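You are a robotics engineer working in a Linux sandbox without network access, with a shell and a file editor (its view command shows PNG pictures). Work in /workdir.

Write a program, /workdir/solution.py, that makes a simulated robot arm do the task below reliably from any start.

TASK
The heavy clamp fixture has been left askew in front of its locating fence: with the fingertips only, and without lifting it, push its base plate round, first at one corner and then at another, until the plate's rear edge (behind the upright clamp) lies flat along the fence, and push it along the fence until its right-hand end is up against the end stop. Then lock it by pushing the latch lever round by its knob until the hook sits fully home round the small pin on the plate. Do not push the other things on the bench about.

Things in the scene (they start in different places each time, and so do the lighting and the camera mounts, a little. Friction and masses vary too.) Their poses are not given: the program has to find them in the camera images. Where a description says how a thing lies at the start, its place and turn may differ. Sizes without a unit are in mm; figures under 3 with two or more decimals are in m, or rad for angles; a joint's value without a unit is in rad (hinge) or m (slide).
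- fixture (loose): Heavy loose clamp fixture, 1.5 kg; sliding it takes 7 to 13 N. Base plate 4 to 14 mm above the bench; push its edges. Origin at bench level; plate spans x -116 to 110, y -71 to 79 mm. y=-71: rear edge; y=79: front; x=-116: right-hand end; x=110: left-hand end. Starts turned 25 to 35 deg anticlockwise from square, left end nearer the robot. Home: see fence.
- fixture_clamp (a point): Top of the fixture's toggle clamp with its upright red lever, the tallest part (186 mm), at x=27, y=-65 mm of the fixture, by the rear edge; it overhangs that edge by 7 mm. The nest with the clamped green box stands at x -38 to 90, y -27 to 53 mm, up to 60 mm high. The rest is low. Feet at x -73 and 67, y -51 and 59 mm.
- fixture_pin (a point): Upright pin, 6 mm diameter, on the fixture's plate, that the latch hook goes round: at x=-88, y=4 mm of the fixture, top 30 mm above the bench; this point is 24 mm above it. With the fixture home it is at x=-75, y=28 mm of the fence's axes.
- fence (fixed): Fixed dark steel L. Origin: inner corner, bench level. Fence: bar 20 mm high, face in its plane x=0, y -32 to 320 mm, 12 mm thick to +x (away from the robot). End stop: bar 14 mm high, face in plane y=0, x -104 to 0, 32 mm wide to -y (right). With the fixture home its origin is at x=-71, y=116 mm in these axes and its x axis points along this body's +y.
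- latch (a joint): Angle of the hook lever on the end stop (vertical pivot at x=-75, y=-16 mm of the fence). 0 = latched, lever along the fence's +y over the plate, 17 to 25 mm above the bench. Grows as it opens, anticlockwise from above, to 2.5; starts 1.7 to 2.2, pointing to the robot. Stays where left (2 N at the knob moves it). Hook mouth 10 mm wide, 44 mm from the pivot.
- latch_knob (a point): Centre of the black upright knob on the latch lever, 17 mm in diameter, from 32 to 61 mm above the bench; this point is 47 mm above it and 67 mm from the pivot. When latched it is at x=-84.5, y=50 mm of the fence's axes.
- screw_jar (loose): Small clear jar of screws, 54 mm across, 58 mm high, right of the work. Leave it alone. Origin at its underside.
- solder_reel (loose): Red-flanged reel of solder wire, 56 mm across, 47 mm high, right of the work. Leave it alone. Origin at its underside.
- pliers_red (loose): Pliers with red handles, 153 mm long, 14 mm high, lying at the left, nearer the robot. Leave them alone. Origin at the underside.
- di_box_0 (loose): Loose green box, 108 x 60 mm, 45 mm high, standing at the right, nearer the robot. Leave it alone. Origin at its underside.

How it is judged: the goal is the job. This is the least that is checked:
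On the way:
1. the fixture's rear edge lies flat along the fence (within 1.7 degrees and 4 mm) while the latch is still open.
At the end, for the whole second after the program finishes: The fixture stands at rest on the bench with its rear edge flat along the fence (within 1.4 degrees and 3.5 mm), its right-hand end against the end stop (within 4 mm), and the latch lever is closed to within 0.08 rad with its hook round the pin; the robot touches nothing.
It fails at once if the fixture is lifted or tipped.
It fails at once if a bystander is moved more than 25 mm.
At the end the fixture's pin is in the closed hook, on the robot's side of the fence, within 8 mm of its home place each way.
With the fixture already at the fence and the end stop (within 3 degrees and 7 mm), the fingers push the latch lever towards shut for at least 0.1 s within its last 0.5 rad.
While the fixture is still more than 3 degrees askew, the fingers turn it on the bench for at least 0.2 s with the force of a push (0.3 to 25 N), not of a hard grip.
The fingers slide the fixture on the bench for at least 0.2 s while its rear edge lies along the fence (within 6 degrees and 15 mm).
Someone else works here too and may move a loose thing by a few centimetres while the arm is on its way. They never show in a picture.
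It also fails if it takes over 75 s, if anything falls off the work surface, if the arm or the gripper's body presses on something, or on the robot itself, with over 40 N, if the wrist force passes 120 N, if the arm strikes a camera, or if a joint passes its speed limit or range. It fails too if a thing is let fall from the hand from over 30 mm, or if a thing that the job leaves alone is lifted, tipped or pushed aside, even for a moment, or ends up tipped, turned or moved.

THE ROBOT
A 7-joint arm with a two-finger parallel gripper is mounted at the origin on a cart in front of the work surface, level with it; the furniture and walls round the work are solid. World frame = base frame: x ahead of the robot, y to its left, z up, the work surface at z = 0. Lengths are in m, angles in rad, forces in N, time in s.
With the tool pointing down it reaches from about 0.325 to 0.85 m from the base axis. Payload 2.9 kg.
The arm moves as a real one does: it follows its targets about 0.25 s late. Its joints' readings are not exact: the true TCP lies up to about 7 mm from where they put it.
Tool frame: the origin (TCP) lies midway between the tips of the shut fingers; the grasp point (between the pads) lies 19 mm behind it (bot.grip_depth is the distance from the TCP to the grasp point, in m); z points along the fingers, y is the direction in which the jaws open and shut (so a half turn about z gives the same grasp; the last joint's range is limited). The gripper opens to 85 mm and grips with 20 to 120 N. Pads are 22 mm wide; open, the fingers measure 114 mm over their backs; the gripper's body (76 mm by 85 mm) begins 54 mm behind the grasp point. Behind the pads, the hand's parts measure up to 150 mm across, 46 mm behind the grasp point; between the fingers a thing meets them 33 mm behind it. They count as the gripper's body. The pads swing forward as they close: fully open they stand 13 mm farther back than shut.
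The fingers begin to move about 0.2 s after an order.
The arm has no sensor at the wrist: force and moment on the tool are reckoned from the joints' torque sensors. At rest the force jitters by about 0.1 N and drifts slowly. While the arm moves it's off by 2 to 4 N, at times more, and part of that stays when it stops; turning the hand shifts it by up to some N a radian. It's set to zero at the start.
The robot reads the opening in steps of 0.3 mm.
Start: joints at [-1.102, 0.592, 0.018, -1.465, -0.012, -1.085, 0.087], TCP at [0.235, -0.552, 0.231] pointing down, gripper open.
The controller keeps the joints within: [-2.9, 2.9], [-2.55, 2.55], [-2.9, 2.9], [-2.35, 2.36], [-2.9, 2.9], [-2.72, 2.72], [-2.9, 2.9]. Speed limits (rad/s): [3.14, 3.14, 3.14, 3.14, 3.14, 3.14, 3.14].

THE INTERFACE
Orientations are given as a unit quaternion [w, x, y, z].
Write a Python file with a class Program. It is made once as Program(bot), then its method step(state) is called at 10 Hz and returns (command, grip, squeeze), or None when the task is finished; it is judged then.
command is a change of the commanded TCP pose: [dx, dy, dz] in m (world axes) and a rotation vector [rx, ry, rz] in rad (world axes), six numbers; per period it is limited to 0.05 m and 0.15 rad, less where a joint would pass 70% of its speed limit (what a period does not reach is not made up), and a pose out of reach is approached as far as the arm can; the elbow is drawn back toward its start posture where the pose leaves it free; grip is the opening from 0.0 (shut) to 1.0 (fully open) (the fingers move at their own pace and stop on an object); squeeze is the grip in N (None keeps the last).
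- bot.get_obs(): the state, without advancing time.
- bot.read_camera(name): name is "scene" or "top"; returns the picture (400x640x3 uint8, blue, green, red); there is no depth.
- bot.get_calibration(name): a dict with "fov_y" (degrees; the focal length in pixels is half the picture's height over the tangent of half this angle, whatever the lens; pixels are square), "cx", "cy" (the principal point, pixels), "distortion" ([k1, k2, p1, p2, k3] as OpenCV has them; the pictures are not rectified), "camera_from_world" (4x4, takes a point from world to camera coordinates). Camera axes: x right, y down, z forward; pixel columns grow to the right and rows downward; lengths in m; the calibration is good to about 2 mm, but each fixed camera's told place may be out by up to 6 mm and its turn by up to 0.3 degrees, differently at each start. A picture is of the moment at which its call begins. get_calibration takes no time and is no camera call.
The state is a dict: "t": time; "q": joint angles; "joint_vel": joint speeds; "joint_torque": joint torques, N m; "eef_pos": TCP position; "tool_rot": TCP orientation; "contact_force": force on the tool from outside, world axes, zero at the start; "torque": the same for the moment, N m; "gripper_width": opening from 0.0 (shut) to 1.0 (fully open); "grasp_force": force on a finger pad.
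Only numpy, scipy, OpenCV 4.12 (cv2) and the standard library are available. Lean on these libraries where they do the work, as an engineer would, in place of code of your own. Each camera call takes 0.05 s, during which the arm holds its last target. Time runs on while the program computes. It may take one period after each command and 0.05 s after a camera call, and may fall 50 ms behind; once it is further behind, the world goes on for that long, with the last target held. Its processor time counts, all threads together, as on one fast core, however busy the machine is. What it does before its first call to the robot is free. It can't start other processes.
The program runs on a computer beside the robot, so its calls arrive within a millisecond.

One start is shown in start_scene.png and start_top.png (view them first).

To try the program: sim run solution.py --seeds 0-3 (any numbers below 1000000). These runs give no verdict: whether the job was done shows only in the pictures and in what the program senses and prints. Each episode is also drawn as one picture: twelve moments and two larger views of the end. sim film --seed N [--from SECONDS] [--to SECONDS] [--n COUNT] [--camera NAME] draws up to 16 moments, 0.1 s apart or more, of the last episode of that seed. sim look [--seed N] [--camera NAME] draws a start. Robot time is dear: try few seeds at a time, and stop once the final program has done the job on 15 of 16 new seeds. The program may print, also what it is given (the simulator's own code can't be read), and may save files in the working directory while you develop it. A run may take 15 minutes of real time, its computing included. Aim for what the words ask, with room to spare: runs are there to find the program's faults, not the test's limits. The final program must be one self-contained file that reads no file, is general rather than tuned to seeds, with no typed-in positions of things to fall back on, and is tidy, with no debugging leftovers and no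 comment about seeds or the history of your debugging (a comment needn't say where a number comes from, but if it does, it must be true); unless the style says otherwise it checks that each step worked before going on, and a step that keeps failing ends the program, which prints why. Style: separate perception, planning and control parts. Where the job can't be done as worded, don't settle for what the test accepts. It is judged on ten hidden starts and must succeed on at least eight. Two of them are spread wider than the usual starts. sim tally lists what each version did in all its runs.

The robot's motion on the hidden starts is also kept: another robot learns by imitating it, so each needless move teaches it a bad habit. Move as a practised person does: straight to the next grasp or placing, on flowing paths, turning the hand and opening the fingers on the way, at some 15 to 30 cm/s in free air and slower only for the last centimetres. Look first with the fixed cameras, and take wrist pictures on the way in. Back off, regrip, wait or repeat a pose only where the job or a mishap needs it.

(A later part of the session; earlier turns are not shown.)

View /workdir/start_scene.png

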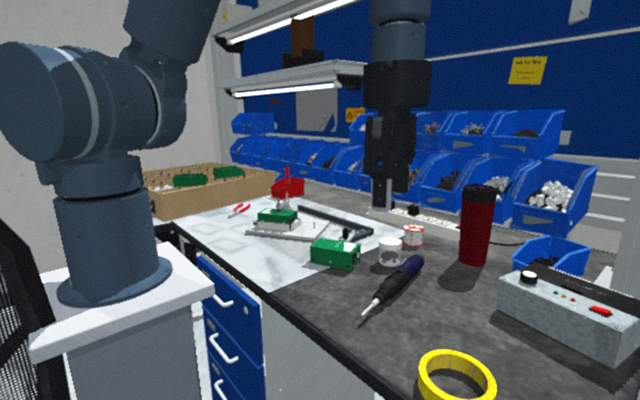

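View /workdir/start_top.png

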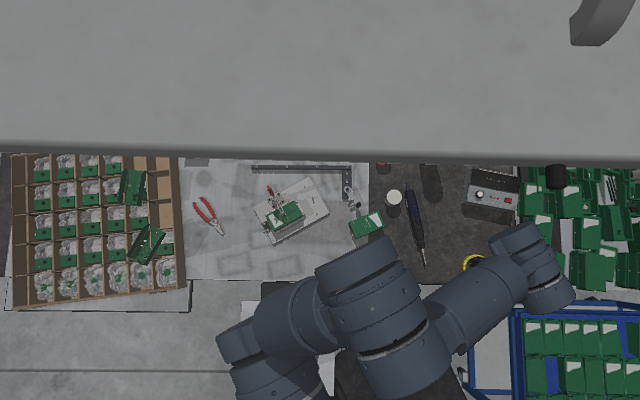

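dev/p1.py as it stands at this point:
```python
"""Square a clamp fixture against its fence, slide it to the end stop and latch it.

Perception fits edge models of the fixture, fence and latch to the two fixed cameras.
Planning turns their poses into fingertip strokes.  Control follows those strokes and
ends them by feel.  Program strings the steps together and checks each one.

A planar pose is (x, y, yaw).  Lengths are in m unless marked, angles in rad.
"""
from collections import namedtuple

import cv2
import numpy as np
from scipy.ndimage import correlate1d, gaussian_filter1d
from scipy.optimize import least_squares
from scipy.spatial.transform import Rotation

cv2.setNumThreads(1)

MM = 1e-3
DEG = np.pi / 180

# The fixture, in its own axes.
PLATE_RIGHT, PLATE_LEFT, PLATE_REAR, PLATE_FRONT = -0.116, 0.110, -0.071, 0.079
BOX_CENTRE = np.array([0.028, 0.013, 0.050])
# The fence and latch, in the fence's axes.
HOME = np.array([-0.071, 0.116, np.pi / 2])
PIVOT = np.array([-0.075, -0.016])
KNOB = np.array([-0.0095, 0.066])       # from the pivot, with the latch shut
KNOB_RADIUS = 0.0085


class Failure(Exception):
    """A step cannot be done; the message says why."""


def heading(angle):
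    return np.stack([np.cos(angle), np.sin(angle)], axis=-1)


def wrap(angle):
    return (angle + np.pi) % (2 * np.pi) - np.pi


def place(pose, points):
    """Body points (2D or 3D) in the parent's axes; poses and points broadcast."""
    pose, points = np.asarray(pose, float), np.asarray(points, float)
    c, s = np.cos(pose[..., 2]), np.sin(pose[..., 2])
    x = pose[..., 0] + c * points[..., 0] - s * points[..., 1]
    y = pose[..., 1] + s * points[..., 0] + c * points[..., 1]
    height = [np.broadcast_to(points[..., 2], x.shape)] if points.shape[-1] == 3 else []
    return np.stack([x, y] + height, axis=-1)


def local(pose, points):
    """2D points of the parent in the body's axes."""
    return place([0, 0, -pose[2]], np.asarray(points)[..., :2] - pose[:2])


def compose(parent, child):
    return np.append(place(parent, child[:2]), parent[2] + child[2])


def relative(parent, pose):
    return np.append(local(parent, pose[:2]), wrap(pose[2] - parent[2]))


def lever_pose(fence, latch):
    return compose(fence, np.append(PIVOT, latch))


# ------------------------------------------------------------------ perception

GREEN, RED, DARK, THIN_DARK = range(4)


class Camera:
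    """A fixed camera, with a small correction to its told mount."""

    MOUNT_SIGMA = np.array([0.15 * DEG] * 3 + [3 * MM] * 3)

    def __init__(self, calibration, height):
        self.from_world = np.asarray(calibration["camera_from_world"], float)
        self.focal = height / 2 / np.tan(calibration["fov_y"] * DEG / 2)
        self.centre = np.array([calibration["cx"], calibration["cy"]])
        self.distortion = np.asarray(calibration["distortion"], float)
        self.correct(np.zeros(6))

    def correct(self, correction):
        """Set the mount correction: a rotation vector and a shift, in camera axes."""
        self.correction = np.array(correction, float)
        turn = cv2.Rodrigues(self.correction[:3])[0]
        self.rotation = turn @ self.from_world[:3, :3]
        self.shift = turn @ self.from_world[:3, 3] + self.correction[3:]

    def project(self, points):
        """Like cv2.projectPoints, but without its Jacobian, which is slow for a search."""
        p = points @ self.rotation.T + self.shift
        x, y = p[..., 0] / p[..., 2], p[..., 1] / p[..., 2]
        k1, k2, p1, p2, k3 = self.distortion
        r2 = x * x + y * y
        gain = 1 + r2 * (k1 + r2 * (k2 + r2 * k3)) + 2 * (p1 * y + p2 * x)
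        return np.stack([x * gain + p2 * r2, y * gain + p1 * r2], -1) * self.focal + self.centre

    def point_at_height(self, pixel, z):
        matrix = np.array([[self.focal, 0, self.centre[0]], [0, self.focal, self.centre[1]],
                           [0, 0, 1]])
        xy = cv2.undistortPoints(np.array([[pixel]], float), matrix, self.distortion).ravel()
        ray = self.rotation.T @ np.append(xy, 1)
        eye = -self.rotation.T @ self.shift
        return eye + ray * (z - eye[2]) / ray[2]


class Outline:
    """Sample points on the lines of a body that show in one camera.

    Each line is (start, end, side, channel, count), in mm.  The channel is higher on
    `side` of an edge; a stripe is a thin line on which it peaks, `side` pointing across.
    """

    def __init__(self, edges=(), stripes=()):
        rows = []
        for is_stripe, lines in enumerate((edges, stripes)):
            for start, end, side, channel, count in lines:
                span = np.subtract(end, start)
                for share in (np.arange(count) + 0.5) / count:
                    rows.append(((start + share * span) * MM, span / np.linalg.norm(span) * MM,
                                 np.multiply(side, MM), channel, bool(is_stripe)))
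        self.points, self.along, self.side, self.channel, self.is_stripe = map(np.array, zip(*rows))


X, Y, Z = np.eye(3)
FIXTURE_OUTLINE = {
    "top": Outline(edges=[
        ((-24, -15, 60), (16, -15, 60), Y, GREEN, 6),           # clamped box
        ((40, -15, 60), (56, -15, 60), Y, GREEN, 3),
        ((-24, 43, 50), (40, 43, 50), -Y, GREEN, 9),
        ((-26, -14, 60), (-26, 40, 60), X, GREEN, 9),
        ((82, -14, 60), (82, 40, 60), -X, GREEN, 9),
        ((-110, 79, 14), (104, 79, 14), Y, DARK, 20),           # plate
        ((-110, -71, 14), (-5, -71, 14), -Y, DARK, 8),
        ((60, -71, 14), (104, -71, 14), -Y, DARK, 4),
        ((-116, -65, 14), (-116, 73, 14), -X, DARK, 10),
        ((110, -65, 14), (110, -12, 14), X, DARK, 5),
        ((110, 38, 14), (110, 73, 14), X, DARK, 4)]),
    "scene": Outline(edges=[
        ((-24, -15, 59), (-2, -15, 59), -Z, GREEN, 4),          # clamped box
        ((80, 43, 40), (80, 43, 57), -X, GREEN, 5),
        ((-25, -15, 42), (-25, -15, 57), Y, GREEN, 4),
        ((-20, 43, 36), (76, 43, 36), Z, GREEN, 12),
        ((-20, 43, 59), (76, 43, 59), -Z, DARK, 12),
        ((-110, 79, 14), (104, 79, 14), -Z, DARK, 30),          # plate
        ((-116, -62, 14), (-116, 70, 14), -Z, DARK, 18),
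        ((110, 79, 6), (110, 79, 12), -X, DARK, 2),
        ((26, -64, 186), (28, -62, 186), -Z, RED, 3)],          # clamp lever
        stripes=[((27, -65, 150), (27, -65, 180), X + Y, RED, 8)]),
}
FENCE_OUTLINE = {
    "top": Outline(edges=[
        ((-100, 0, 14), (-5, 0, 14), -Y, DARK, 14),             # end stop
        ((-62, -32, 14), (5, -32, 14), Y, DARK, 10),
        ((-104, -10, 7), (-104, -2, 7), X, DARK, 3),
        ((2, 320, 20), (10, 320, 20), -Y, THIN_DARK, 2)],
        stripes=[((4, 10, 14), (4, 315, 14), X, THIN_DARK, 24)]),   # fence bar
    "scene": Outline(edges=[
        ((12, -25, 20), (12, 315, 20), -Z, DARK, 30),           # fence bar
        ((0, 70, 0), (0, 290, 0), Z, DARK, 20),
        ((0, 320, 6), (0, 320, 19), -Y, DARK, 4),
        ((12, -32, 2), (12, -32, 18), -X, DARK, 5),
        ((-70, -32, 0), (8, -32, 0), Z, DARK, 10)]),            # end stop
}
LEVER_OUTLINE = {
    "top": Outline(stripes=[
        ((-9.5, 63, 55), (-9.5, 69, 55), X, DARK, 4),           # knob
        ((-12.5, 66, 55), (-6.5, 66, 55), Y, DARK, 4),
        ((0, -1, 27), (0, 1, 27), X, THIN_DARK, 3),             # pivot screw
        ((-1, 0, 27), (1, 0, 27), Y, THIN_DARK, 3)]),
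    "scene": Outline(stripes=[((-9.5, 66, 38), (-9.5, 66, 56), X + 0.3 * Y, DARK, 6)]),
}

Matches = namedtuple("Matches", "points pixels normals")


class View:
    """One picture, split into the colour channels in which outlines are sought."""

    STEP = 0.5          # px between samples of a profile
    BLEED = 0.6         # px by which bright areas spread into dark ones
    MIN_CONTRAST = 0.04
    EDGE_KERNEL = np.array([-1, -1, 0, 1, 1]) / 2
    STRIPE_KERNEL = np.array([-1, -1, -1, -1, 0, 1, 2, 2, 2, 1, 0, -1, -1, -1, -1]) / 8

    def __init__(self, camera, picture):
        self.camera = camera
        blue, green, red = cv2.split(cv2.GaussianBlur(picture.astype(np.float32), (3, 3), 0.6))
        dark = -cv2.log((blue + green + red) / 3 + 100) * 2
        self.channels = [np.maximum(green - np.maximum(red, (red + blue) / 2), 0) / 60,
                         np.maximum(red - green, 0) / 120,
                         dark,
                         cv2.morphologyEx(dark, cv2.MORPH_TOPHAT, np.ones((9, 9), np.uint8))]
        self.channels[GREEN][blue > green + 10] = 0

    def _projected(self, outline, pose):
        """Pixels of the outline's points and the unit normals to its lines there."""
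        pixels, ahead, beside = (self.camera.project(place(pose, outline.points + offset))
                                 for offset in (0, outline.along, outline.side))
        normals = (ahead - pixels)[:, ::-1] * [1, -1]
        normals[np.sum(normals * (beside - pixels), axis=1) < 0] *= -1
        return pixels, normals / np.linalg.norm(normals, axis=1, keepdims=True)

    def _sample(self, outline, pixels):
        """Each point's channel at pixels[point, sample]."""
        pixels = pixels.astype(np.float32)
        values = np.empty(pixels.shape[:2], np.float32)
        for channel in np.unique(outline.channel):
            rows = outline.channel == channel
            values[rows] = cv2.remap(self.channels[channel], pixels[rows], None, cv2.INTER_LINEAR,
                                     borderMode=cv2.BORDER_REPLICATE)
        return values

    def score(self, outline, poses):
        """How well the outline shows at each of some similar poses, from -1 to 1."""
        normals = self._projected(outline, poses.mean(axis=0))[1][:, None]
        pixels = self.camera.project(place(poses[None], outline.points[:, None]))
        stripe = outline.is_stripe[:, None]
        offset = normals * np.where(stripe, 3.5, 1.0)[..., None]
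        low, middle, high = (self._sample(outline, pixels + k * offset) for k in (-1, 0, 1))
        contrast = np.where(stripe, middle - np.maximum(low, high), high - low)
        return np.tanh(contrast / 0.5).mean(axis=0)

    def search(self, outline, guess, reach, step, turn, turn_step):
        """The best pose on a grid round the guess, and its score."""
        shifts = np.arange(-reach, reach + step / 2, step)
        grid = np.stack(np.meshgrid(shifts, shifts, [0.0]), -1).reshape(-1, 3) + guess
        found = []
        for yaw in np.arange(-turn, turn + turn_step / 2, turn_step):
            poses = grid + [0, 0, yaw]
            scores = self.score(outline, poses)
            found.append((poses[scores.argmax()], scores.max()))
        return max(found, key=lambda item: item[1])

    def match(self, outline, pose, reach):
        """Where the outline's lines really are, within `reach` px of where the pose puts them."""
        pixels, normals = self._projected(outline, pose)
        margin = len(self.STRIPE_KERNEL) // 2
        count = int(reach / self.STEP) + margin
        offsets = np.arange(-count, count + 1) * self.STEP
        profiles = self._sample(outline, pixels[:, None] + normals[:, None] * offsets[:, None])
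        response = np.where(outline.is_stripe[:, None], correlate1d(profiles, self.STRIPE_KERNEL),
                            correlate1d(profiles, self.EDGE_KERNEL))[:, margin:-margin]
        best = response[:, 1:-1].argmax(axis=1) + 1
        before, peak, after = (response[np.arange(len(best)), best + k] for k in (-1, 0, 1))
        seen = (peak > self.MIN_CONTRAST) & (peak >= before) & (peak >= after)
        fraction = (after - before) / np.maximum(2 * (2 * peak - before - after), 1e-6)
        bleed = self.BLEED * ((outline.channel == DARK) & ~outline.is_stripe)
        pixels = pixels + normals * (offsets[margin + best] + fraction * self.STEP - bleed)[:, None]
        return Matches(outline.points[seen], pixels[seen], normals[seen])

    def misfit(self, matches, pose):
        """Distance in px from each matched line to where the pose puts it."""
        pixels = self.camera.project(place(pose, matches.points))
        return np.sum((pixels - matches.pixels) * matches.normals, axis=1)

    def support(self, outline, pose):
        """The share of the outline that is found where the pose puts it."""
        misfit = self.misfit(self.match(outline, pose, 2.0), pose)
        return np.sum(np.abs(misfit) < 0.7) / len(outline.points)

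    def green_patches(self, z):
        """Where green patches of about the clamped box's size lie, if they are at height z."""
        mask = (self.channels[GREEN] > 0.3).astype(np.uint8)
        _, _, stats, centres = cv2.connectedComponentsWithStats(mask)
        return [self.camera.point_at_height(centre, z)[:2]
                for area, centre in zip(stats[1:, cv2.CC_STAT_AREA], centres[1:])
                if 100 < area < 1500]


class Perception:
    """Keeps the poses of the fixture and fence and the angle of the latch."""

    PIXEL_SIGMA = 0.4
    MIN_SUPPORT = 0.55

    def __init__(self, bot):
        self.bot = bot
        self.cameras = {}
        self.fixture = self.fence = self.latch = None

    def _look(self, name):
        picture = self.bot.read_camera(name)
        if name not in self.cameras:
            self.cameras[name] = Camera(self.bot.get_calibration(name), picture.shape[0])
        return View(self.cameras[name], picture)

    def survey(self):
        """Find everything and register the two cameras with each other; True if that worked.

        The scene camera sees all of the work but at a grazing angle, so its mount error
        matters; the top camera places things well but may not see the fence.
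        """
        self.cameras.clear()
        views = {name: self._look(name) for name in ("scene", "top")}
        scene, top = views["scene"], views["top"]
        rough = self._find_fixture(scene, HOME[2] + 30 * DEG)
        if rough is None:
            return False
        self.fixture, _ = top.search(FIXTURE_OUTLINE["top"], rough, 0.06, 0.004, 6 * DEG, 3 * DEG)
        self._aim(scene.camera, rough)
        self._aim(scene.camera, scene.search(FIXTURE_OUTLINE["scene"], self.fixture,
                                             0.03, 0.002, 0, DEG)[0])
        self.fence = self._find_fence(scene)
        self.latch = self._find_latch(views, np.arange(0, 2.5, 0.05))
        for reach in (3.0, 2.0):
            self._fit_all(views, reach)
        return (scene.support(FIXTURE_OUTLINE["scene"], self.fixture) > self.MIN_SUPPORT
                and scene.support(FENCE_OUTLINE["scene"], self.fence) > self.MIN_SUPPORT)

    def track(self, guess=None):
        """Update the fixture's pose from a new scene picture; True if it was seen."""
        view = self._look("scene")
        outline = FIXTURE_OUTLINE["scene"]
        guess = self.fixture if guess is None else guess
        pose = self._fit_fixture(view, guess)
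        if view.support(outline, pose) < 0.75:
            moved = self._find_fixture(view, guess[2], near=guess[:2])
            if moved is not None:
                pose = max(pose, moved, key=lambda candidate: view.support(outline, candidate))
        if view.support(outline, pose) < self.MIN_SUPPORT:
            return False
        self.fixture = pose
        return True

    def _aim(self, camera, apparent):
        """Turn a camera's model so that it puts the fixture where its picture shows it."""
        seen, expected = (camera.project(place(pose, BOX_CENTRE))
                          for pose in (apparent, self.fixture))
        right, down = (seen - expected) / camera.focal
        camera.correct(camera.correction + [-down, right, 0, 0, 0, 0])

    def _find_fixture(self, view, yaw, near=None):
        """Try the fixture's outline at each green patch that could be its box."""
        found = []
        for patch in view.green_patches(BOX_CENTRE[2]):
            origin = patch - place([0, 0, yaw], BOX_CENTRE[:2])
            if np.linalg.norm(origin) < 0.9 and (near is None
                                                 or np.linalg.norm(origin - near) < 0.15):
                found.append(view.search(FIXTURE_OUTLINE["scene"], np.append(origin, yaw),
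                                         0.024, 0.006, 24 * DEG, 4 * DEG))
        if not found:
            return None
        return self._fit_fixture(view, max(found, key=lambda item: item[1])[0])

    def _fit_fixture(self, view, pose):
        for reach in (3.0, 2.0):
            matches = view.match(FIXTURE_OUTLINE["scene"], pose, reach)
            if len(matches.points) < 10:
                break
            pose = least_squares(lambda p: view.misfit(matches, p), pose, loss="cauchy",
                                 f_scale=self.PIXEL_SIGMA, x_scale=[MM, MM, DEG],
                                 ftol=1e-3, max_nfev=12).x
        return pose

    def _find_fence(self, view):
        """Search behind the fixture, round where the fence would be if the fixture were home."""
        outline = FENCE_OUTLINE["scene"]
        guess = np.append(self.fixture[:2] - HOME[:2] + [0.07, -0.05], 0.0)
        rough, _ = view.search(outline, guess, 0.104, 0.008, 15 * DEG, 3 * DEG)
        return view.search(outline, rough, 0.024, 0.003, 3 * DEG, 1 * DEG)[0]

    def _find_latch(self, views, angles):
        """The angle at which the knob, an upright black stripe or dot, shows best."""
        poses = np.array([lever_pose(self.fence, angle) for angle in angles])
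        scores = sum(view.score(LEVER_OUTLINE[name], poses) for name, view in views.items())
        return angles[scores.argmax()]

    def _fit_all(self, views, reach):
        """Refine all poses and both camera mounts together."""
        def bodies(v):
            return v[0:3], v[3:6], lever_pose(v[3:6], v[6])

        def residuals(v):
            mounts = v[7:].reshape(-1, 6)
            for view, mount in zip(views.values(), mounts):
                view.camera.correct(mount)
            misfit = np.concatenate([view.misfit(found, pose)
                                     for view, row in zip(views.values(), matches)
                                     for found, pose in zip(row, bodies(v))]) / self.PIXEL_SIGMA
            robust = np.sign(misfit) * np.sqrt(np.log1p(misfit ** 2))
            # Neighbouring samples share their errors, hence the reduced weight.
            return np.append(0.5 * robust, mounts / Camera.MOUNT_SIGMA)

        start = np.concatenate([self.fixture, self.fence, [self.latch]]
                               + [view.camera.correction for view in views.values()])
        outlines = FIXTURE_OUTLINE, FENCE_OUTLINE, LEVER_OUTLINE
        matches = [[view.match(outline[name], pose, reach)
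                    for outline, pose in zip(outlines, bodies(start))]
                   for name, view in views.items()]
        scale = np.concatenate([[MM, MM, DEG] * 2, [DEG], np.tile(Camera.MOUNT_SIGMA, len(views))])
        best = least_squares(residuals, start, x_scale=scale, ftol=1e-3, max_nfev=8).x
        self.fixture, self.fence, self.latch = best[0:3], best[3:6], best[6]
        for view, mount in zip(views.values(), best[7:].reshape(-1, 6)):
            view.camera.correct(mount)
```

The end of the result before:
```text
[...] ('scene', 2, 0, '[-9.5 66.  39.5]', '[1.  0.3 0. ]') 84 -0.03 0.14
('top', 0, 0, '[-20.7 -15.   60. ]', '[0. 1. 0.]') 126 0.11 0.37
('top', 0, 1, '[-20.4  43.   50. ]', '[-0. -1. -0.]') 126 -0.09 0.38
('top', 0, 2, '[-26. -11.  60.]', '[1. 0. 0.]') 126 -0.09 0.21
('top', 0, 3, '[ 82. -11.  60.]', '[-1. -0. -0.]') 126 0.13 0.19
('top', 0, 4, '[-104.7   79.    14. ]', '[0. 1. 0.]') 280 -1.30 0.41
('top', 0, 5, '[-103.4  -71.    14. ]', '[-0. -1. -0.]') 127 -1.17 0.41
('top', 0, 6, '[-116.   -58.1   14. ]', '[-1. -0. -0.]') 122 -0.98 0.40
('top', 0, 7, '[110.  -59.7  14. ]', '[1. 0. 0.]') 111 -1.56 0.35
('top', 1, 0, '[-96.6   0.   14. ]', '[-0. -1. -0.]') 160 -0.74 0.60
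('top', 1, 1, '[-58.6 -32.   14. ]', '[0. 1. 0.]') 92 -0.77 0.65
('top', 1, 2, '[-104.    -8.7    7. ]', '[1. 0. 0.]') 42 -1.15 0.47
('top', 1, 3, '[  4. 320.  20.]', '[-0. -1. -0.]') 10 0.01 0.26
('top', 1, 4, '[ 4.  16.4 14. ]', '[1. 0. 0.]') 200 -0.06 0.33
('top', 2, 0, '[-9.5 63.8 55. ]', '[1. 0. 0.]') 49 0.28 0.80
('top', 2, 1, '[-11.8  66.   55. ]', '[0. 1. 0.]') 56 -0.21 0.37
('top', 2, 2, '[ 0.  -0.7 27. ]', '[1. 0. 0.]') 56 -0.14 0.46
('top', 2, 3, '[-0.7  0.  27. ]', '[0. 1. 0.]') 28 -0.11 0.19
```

```bash
cd /workdir; python3 - <<'E'
s=open('dev/p1.py').read()
s=s.replace("""    BLEED = 0.6         # px by which bright areas spread into dark ones
""","")
s=s.replace("def __init__(self, camera, picture):\n        self.camera = camera","def __init__(self, camera, picture, bleed):\n        self.camera, self.bleed = camera, bleed")
s=s.replace("self.BLEED *","self.bleed *").replace("View(self.cameras[name], picture)","View(self.cameras[name], picture, self.BLEED[name])")
s=s.replace("    PIXEL_SIGMA = 0.4\n","    BLEED = {\"scene\": 0.7, \"top\": -0.2}     # px by which bright areas spread into dark ones\n    PIXEL_SIGMA = 0.4\n")
a=s.index("        ((-110, 79, 14), (104, 79, 14), Y");b=s.index('    "scene": Outline')
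s=s[:a]+"""        ((-110, 77, 14), (104, 77, 14), Y, DARK, 20),           # plate, inside its dark rim
        ((-110, -69, 14), (-5, -69, 14), -Y, DARK, 8),
        ((60, -69, 14), (104, -69, 14), -Y, DARK, 4),
        ((-114, -65, 14), (-114, 73, 14), -X, DARK, 10),
        ((108, -65, 14), (108, -12, 14), X, DARK, 5),
        ((108, 38, 14), (108, 73, 14), X, DARK, 4)]),
"""+s[b:]
open('dev/p1.py','w').write(s)
E
sed -i 's/in(1,9,11)/in(5,11)/' dev/t1.py; python3 dev/t1.py
```

View /workdir/pics/a.png

```text
0 True 0.24 0.010 0.026 [543.   97.1 118.9] [ 671.4 -107.4   -2.5] [-137.1  198.8  121.4] 1.97 [92, 23, 86, 96, 83, 100] [ 0.9  1.9 -0.5] [ 0.9  1.9 -0.5] [ 0.2 -0.   1.3 -0.1 -0.6  0.2]
1 True 0.21 0.008 0.025 [519.4   1.6 122.1] [ 672.8 -165.5    3.7] [-142.2  176.7  118.3] 1.95 [89, 0, 71, 94, 94, 100] [ 0.5  0.7 -0.2] [ 0.5  0.7 -0.2] [-0.6  0.7  0.5  0.6  0.2  0.6]
2 True 0.19 0.008 0.027 [458.4  51.2 113.7] [ 591.1 -142.8   -2.2] [-140.1  188.8  115.9] 1.85 [100, 79, 57, 95, 86, 100] [-0.   0.6 -0.2] [-0.   0.6 -0.3] [-0.  -0.5  0.6 -0.7  0.2  0. ]
3 True 0.20 0.008 0.025 [505.2  98.2 117.8] [652.6 -73.3   1.1] [-144.1  174.2  116.8] 2.07 [91, 19, 64, 92, 97, 100] [ 0.3  1.1 -0.1] [ 0.3  1.2 -0.1] [-0.7 -0.4  0.4 -0.5  0.2  0.7]
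4 True 0.20 0.009 0.027 [502.2  64.5 114.5] [ 634.8 -112.    -2.1] [-138.9  171.6  116.6] 2.16 [87, 21, 71, 90, 100, 100] [0.2 1.3 0.1] [0.2 1.3 0.1] [-0.3 -0.   0.3 -0.  -0.2  0.4]
5 True 0.22 0.008 0.028 [530.3  26.1 114.9] [ 670.7 -145.9   -0.4] [-141.6  171.   115.3] 1.76 [91, 94, 71, 94, 75, 100] [0.1 1.1 0.3] [0.1 1.1 0.3] [-0.4 -0.   0.2 -0.1  0.2  0.6]
6 True 0.20 0.009 0.026 [501.5  41.1 118.2] [ 637.7 -142.9   -0.2] [-136.9  183.5  118.4] 2.05 [87, 92, 93, 95, 100, 100] [-0.   1.8 -0.5] [-0.   1.7 -0.5] [ 0.4 -0.2  0.2 -0.4 -0.8  0.3]
7 True 0.22 0.010 0.026 [427.1  56.8 121.3] [ 565.2 -141.7   -1.3] [-142.6  195.2  122.6] 2.11 [100, 75, 64, 90, 100, 100] [-0.   0.7 -0.3] [-0.   0.8 -0.3] [-0.4  0.1  0.6 -0.3  0.5  0.2]
8 True 0.20 0.010 0.031 [464.5  15.7 121. ] [ 609.6 -149.8    2.1] [-138.9  170.7  118.9] 1.77 [95, 98, 79, 87, 100, 100] [-0.7  0.8 -0.3] [-0.7  0.8 -0.3] [ 0.2  0.2 -0.2 -0.  -0.1  0.2]
9 True 0.21 0.009 0.026 [444.3  33.9 125.4] [ 589.5 -158.     2.1] [-137.9  197.2  123.3] 1.74 [98, 96, 86, 80, 94, 100] [-0.6  1.5 -0.3] [-0.6  1.5 -0.3] [ 0.6 -0.5  0.3 -0.8 -0.2 -0.3]
10 True 0.19 0.013 0.031 [495.2 115.4 120.8] [631.5 -45.9  -1.7] [-141.1  157.2  122.5] 1.92 [93, 62, 100, 72, 99, 100] [ 0.4  3.6 -0.7] [ 0.2  3.5 -0.9] [ 0.6  0.2  0.2  0.1 -0.9  0. ]
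11 False 0.24 0.032 0.027 [518.   35.9 113.9] [ 651.  -167.5   -2.2] [-140.5  198.2  116.1] 2.16 [100, 79, 86, 41, 88, 100] [0. 0. 0.] [0. 0. 0.] [-0.4  0.3  0.1  0.1  0.8 -0.3]
12 True 0.20 0.009 0.027 [451.2 130.9 114.8] [588.3 -36.4  -1.9] [-142.5  162.7  116.7] 2.17 [99, 98, 93, 90, 96, 100] [-0.2  1.   0.1] [-0.2  1.   0.1] [-0.8  0.  -0.1  0.1  0.6  0.4]
13 True 0.22 0.010 0.030 [507.   30.9 114.4] [ 648.  -171.3   -1.2] [-145.3  199.1  115.6] 2.18 [93, 8, 100, 96, 93, 100] [0.6 1.1 0.1] [0.6 1.1 0.1] [-0.4 -0.3  0.5 -0.4 -0.   0.4]
('scene', 0, 0, '[-21.2 -15.   59. ]', '[-0. -0. -1.]') 56 0.48 0.25
('scene', 0, 1, '[80.  43.  41.7]', '[-1. -0. -0.]') 70 0.15 0.26
('scene', 0, 2, '[-25.  -15.   43.9]', '[0. 1. 0.]') 53 0.04 0.60
('scene', 0, 3, '[-16.  43.  36.]', '[0. 0. 1.]') 168 -0.23 0.58
('scene', 0, 4, '[-16.  43.  59.]', '[-0. -0. -1.]') 575 -0.07 0.33
('scene', 0, 5, '[-116.   -58.3   14. ]', '[-0. -0. -1.]') 248 -0.36 0.38
('scene', 0, 6, '[110.   79.    7.5]', '[-1. -0. -0.]') 27 0.47 0.33
('scene', 0, 7, '[ 26.3 -63.7 186. ]', '[-0. -0. -1.]') 42 0.15 0.19
('scene', 0, 8, '[ 27.  -65.  151.9]', '[1. 1. 0.]') 112 0.07 0.33
('scene', 1, 0, '[ 12.  -19.3  20. ]', '[-0. -0. -1.]') 419 0.19 0.26
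('scene', 1, 1, '[ 0.  75.5  0. ]', '[0. 0. 1.]') 274 0.17 0.28
('scene', 1, 2, '[  0.  320.    7.6]', '[-0. -1. -0.]') 53 0.21 0.30
('scene', 1, 3, '[ 12.  -32.    3.6]', '[-1. -0. -0.]') 70 -0.36 0.28
('scene', 1, 4, '[-66.1 -32.    0. ]', '[0. 0. 1.]') 140 -0.18 0.39
('scene', 2, 0, '[-9.5 66.  39.5]', '[1.  0.3 0. ]') 84 -0.02 0.13
('top', 0, 0, '[-20.7 -15.   60. ]', '[0. 1. 0.]') 126 0.10 0.12
('top', 0, 1, '[-20.4  43.   50. ]', '[-0. -1. -0.]') 126 -0.08 0.13
('top', 0, 2, '[-26. -11.  60.]', '[1. 0. 0.]') 126 -0.02 0.12
('top', 0, 3, '[ 82. -11.  60.]', '[-1. -0. -0.]') 126 0.05 0.12
('top', 0, 4, '[-104.7   77.    14. ]', '[0. 1. 0.]') 280 0.01 0.16
('top', 0, 5, '[-103.4  -69.    14. ]', '[-0. -1. -0.]') 138 0.12 0.36
('top', 0, 6, '[-114.   -58.1   14. ]', '[-1. -0. -0.]') 124 0.28 0.33
('top', 0, 7, '[108.  -59.7  14. ]', '[1. 0. 0.]') 121 -0.12 0.33
('top', 1, 0, '[-96.6   0.   14. ]', '[-0. -1. -0.]') 156 -0.26 0.29
('top', 1, 1, '[-58.6 -32.   14. ]', '[0. 1. 0.]') 94 0.01 0.42
('top', 1, 2, '[-104.    -8.7    7. ]', '[1. 0. 0.]') 42 -0.41 0.32
('top', 1, 3, '[  4. 320.  20.]', '[-0. -1. -0.]') 11 0.22 0.52
('top', 1, 4, '[ 4.  16.4 14. ]', '[1. 0. 0.]') 200 -0.08 0.35
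('top', 2, 0, '[-9.5 63.8 55. ]', '[1. 0. 0.]') 43 0.29 0.76
('top', 2, 1, '[-11.8  66.   55. ]', '[0. 1. 0.]') 56 -0.29 0.29
('top', 2, 2, '[ 0.  -0.7 27. ]', '[1. 0. 0.]') 56 -0.13 0.22
('top', 2, 3, '[-0.7  0.  27. ]', '[0. 1. 0.]') 28 -0.15 0.17
```

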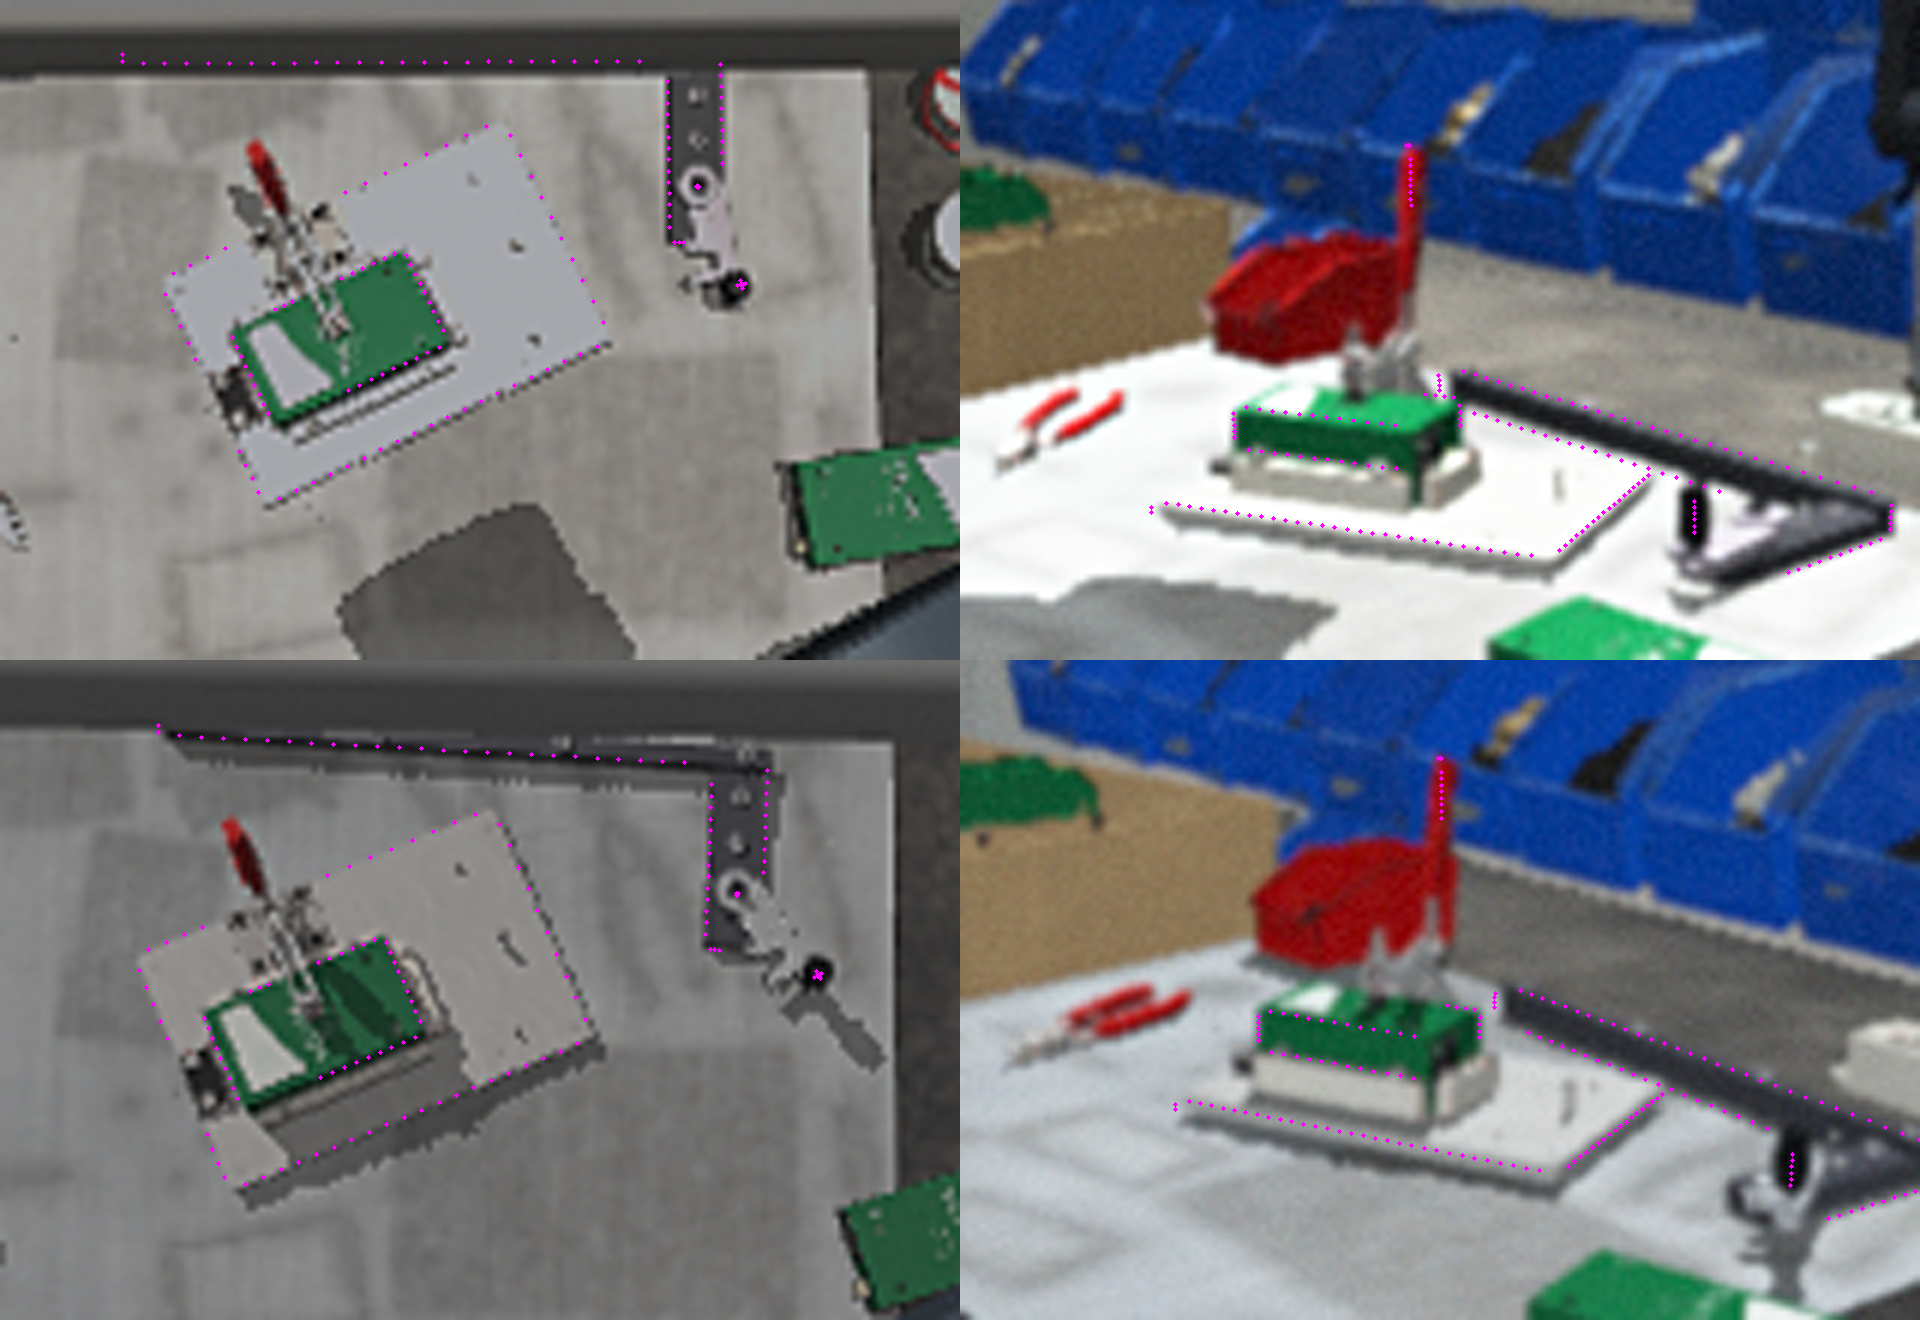

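```bash
cd /workdir; python3 - <<'E'
s=open('dev/p1.py').read()
s=s.replace("GREEN, RED, DARK, THIN_DARK = range(4)","GREEN, RED, DARK, THIN_DARK, BLACK = range(5)")
s=s.replace("""        dark = -cv2.log((blue + green + red) / 3 + 100) * 2
""","""        grey = (blue + green + red) / 3
        dark = -2 * cv2.log(grey + 100)
""").replace("np.uint8))]\n","np.uint8)),\n                         2 * cv2.exp(-grey / 40)]\n")
s=s.replace("55), X, DARK, 4), ","55), X, BLACK, 4),").replace("55), Y, DARK","55), Y, BLACK").replace("0.3 * Y, DARK","0.3 * Y, BLACK")
s=s.replace("    MIN_CONTRAST = 0.04\n","    MIN_EDGE, MIN_STRIPE = 0.04, 0.2\n").replace("        seen = (peak > self.MIN_CONTRAST) &","        least = np.where(outline.is_stripe, self.MIN_STRIPE, self.MIN_EDGE)\n        seen = (peak > least) &")
a=s.index("        ((-24, -15, 59)");b=s.index('}\nFENCE_OUT')
s=s[:a]+"""        ((-24, -15, 58), (-2, -15, 58), -Z, GREEN, 8),          # clamped box
        ((80, 43, 40), (80, 43, 57), -X, GREEN, 6),
        ((-25, -15, 42), (-25, -15, 57), Y, GREEN, 4),
        ((-20, 43, 35.5), (76, 43, 35.5), Z, GREEN, 16),
        ((-20, 43, 59), (76, 43, 59), -Z, DARK, 16),
        ((-110, 79, 14), (104, 79, 14), -Z, DARK, 22),          # plate, upper edges
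        ((-116, -62, 14), (-116, 70, 14), -Z, DARK, 14),
        ((-110, 79, 4), (104, 79, 4), -Z, DARK, 8),             # lower edges, against shadow
        ((-116, -62, 4), (-116, 70, 4), -Z, DARK, 5),
        ((108, 79, 6), (108, 79, 12), -X, DARK, 2),
        ((26, -64, 186), (28, -62, 186), -Z, RED, 5)],          # clamp lever
        stripes=[((27, -65, 150), (27, -65, 180), X + Y, RED, 10)]),
"""+s[b:]
s=s.replace("MIN_SUPPORT = 0.55","MIN_SUPPORT = 0.4").replace("pose) < 0.75","pose) < 0.65")
open('dev/p1.py','w').write(s)
E
python3 dev/t1.py | head -14; cat > dev/t2.py <<'E'
exec(open('dev/t1.py').read().split('res={}')[0])
S=np.array([1e3,1e3,1/DEG])
for i in (2,7,8,9,11,12):
    d=load(i);P=Perception(B(d));P.survey();f,g,l=P.fence,P.fixture,P.latch
    for cut in(.06,.11,.16,.2):
        r=int(P.cameras['top'].project(np.array([f[0]-cut,f[1],0]))[1])
        d['top'][0][:r]=60;d['top'][0][:r-10]=130
        Q=Perception(B(d));ok=Q.survey();print(i,cut,ok,(Q.fence-f)*S,(Q.fixture-g)*S,round(Q.latch-l,2))
E
python3 dev/t2.py
```

```text
0 True 0.23 0.010 0.029 [542.4  95.8 119. ] [ 670.5 -109.    -2.5] [-137.   199.   121.5] 1.96 [92, 23, 71, 84, 88, 100] [ 0.8  2.8 -0.8] [ 0.8  2.7 -0.8] [ 0.3 -0.1  1.3 -0.  -0.6 -0. ]
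1 True 0.23 0.009 0.029 [519.2   1.7 122. ] [ 670.3 -167.2    3.4] [-140.7  177.6  118.6] 1.98 [89, 6, 0, 83, 97, 100] [ 0.2  0.1 -0.4] [ 0.2  0.1 -0.4] [-0.4  0.7  0.2  0.6  0.3  0.6]
2 True 0.23 0.011 0.030 [458.2  50.9 113.7] [ 590.9 -143.2   -2.2] [-140.1  188.8  115.9] 1.85 [99, 79, 93, 84, 86, 100] [-0.1  0.7 -0.4] [-0.1  0.6 -0.4] [-0.  -0.5  0.6 -0.6  0.2 -0. ]
3 True 0.20 0.010 0.029 [505.7  98.6 117.8] [653.3 -72.8   1.1] [-144.3  174.1  116.7] 2.08 [91, 19, 71, 84, 99, 100] [ 0.1  1.2 -0.2] [ 0.1  1.3 -0.2] [-0.7 -0.4  0.4 -0.5  0.2  0.8]
4 True 0.19 0.008 0.027 [501.9  64.2 114.5] [ 634.6 -112.3   -2.1] [-139.2  171.4  116.7] 2.17 [87, 21, 71, 83, 100, 100] [0.2 1.6 0. ] [ 0.2  1.6 -0. ] [-0.3 -0.   0.3 -0.1 -0.2  0.3]
5 True 0.22 0.009 0.027 [530.5  26.3 114.9] [ 670.7 -145.6   -0.4] [-141.5  170.8  115.3] 1.77 [91, 96, 71, 84, 75, 100] [0.3 1.2 0.3] [0.3 1.1 0.3] [-0.5  0.   0.2 -0.1  0.3  0.6]
6 True 0.19 0.010 0.028 [501.5  40.6 118.2] [ 638.  -143.2   -0.3] [-137.5  183.   118.5] 2.05 [87, 51, 79, 78, 100, 100] [ 0.2  2.  -0.6] [ 0.2  1.9 -0.6] [ 0.3 -0.4  0.2 -0.3 -0.8  0.2]
7 True 0.21 0.010 0.028 [427.3  56.6 121.3] [ 565.4 -141.7   -1.5] [-143.4  194.5  122.9] 2.12 [100, 72, 57, 78, 100, 100] [ 0.1  1.1 -0.4] [ 0.1  1.1 -0.3] [-0.5 -0.   0.5 -0.3  0.5  0.2]
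8 True 0.20 0.009 0.026 [464.6  15.6 121. ] [ 609.6 -149.8    2.1] [-138.8  170.6  118.9] 1.77 [95, 98, 71, 81, 100, 100] [-0.5  0.8 -0.5] [-0.5  0.9 -0.5] [ 0.2  0.1 -0.3  0.  -0.1  0.2]
9 True 0.19 0.009 0.029 [444.   33.9 125.4] [ 588.6 -158.1    2. ] [-137.8  197.   123.4] 1.76 [99, 98, 71, 74, 90, 100] [-0.6  1.2 -0.4] [-0.6  1.2 -0.4] [ 0.6 -0.4  0.2 -0.8 -0.3 -0.4]
10 True 0.18 0.009 0.027 [495.1 114.6 120.9] [631.4 -46.6  -1.7] [-141.2  157.   122.7] 1.91 [93, 47, 100, 72, 99, 100] [-0.1  3.9 -1.2] [ 0.   4.  -1.1] [ 0.6  0.1  0.1  0.2 -0.9 -0. ]
11 True 0.22 0.010 0.028 [521.   39.8 114. ] [ 652.2 -167.9   -2.5] [-140.2  201.9  116.5] 2.17 [100, 45, 21, 50, 83, 100] [ 3.3  4.7 -0.2] [ 3.6  4.9 -0.2] [-0.7  0.1  0.6  0.1  0.6  0.3]
12 True 0.20 0.008 0.026 [451.  130.6 114.8] [587.9 -36.7  -1.9] [-142.4  162.6  116.7] 2.18 [99, 98, 71, 78, 96, 100] [-0.2  1.   0. ] [-0.2  0.9  0. ] [-0.8  0.  -0.1  0.1  0.6  0.4]
13 True 0.21 0.010 0.028 [506.8  30.2 114.3] [ 648.2 -171.7   -1.2] [-145.5  199.   115.5] 2.17 [93, 15, 71, 84, 94, 100] [0.6 1.3 0. ] [0.6 1.4 0. ] [-0.4 -0.4  0.6 -0.4 -0.1  0.3]
2 0.06 True [ 0.5  0.3 -0. ] [ 0.2  0.3 -0.1] 0.0
2 0.11 True [-0.  -1.7 -0. ] [0.6 0.8 0. ] -0.02
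2 0.16 True [-1.2 -3.  -0.3] [ 0.5  1.  -0.2] -0.01
2 0.2 True [-1.4 -2.8 -0.3] [ 0.4  1.1 -0.2] -0.01
7 0.06 True [ 1.   0.3 -0.1] [ 0.3  0.3 -0. ] 0.0
7 0.11 True [-0.6 -1.4 -0.2] [ 0.6  1.  -0.1] 0.0
7 0.16 True [-0.  -1.3 -0.2] [ 0.9  1.4 -0.2] -0.0
7 0.2 True [-0.  -1.5 -0.2] [ 0.9  1.4 -0.5] -0.0
8 0.06 True [ 1.2  0.2 -0.1] [ 0.4  0.6 -0.1] -0.0
8 0.11 True [1.7 0.2 0. ] [ 0.6  1.5 -0.2] -0.01
8 0.16 True [3.  0.9 0.2] [ 0.8  1.9 -0.2] -0.02
8 0.2 True [2.9 0.7 0.2] [ 0.7  1.6 -0.4] -0.02
9 0.06 True [ 2.3  0.2 -0.3] [ 0.7  1.2 -0.1] -0.0
9 0.11 True [ 3.4 -0.7 -0.1] [ 1.4  2.7 -0.1] -0.03
9 0.16 True [ 4.  -0.4  0. ] [ 1.5  2.9 -0.2] -0.04
9 0.2 True [ 4.  -0.5  0. ] [ 1.5  2.9 -0.2] -0.04
11 0.06 True [-4.7 -3.7 -0.4] [ 0.7  1.1 -0.2] 0.02
11 0.11 True [-4.4 -4.  -0.3] [ 1.   1.8 -0.3] 0.01
11 0.16 True [-6.3 -5.1 -0.5] [ 0.6  1.1 -0.5] 0.03
11 0.2 True [-6.5 -5.1 -0.5] [ 0.6  1.1 -0.3] 0.03
12 0.06 True [0.3 0.  0.1] [-0.1  0.1 -0. ] -0.01
12 0.11 True [ 1.  -0.3  0.3] [0.1 0.7 0. ] -0.02
12 0.16 True [ 1.2 -0.3  0.3] [ 0.1  1.1 -0.1] -0.02
12 0.2 True [ 1.5 -0.2  0.3] [0.4 1.2 0.1] -0.02
```

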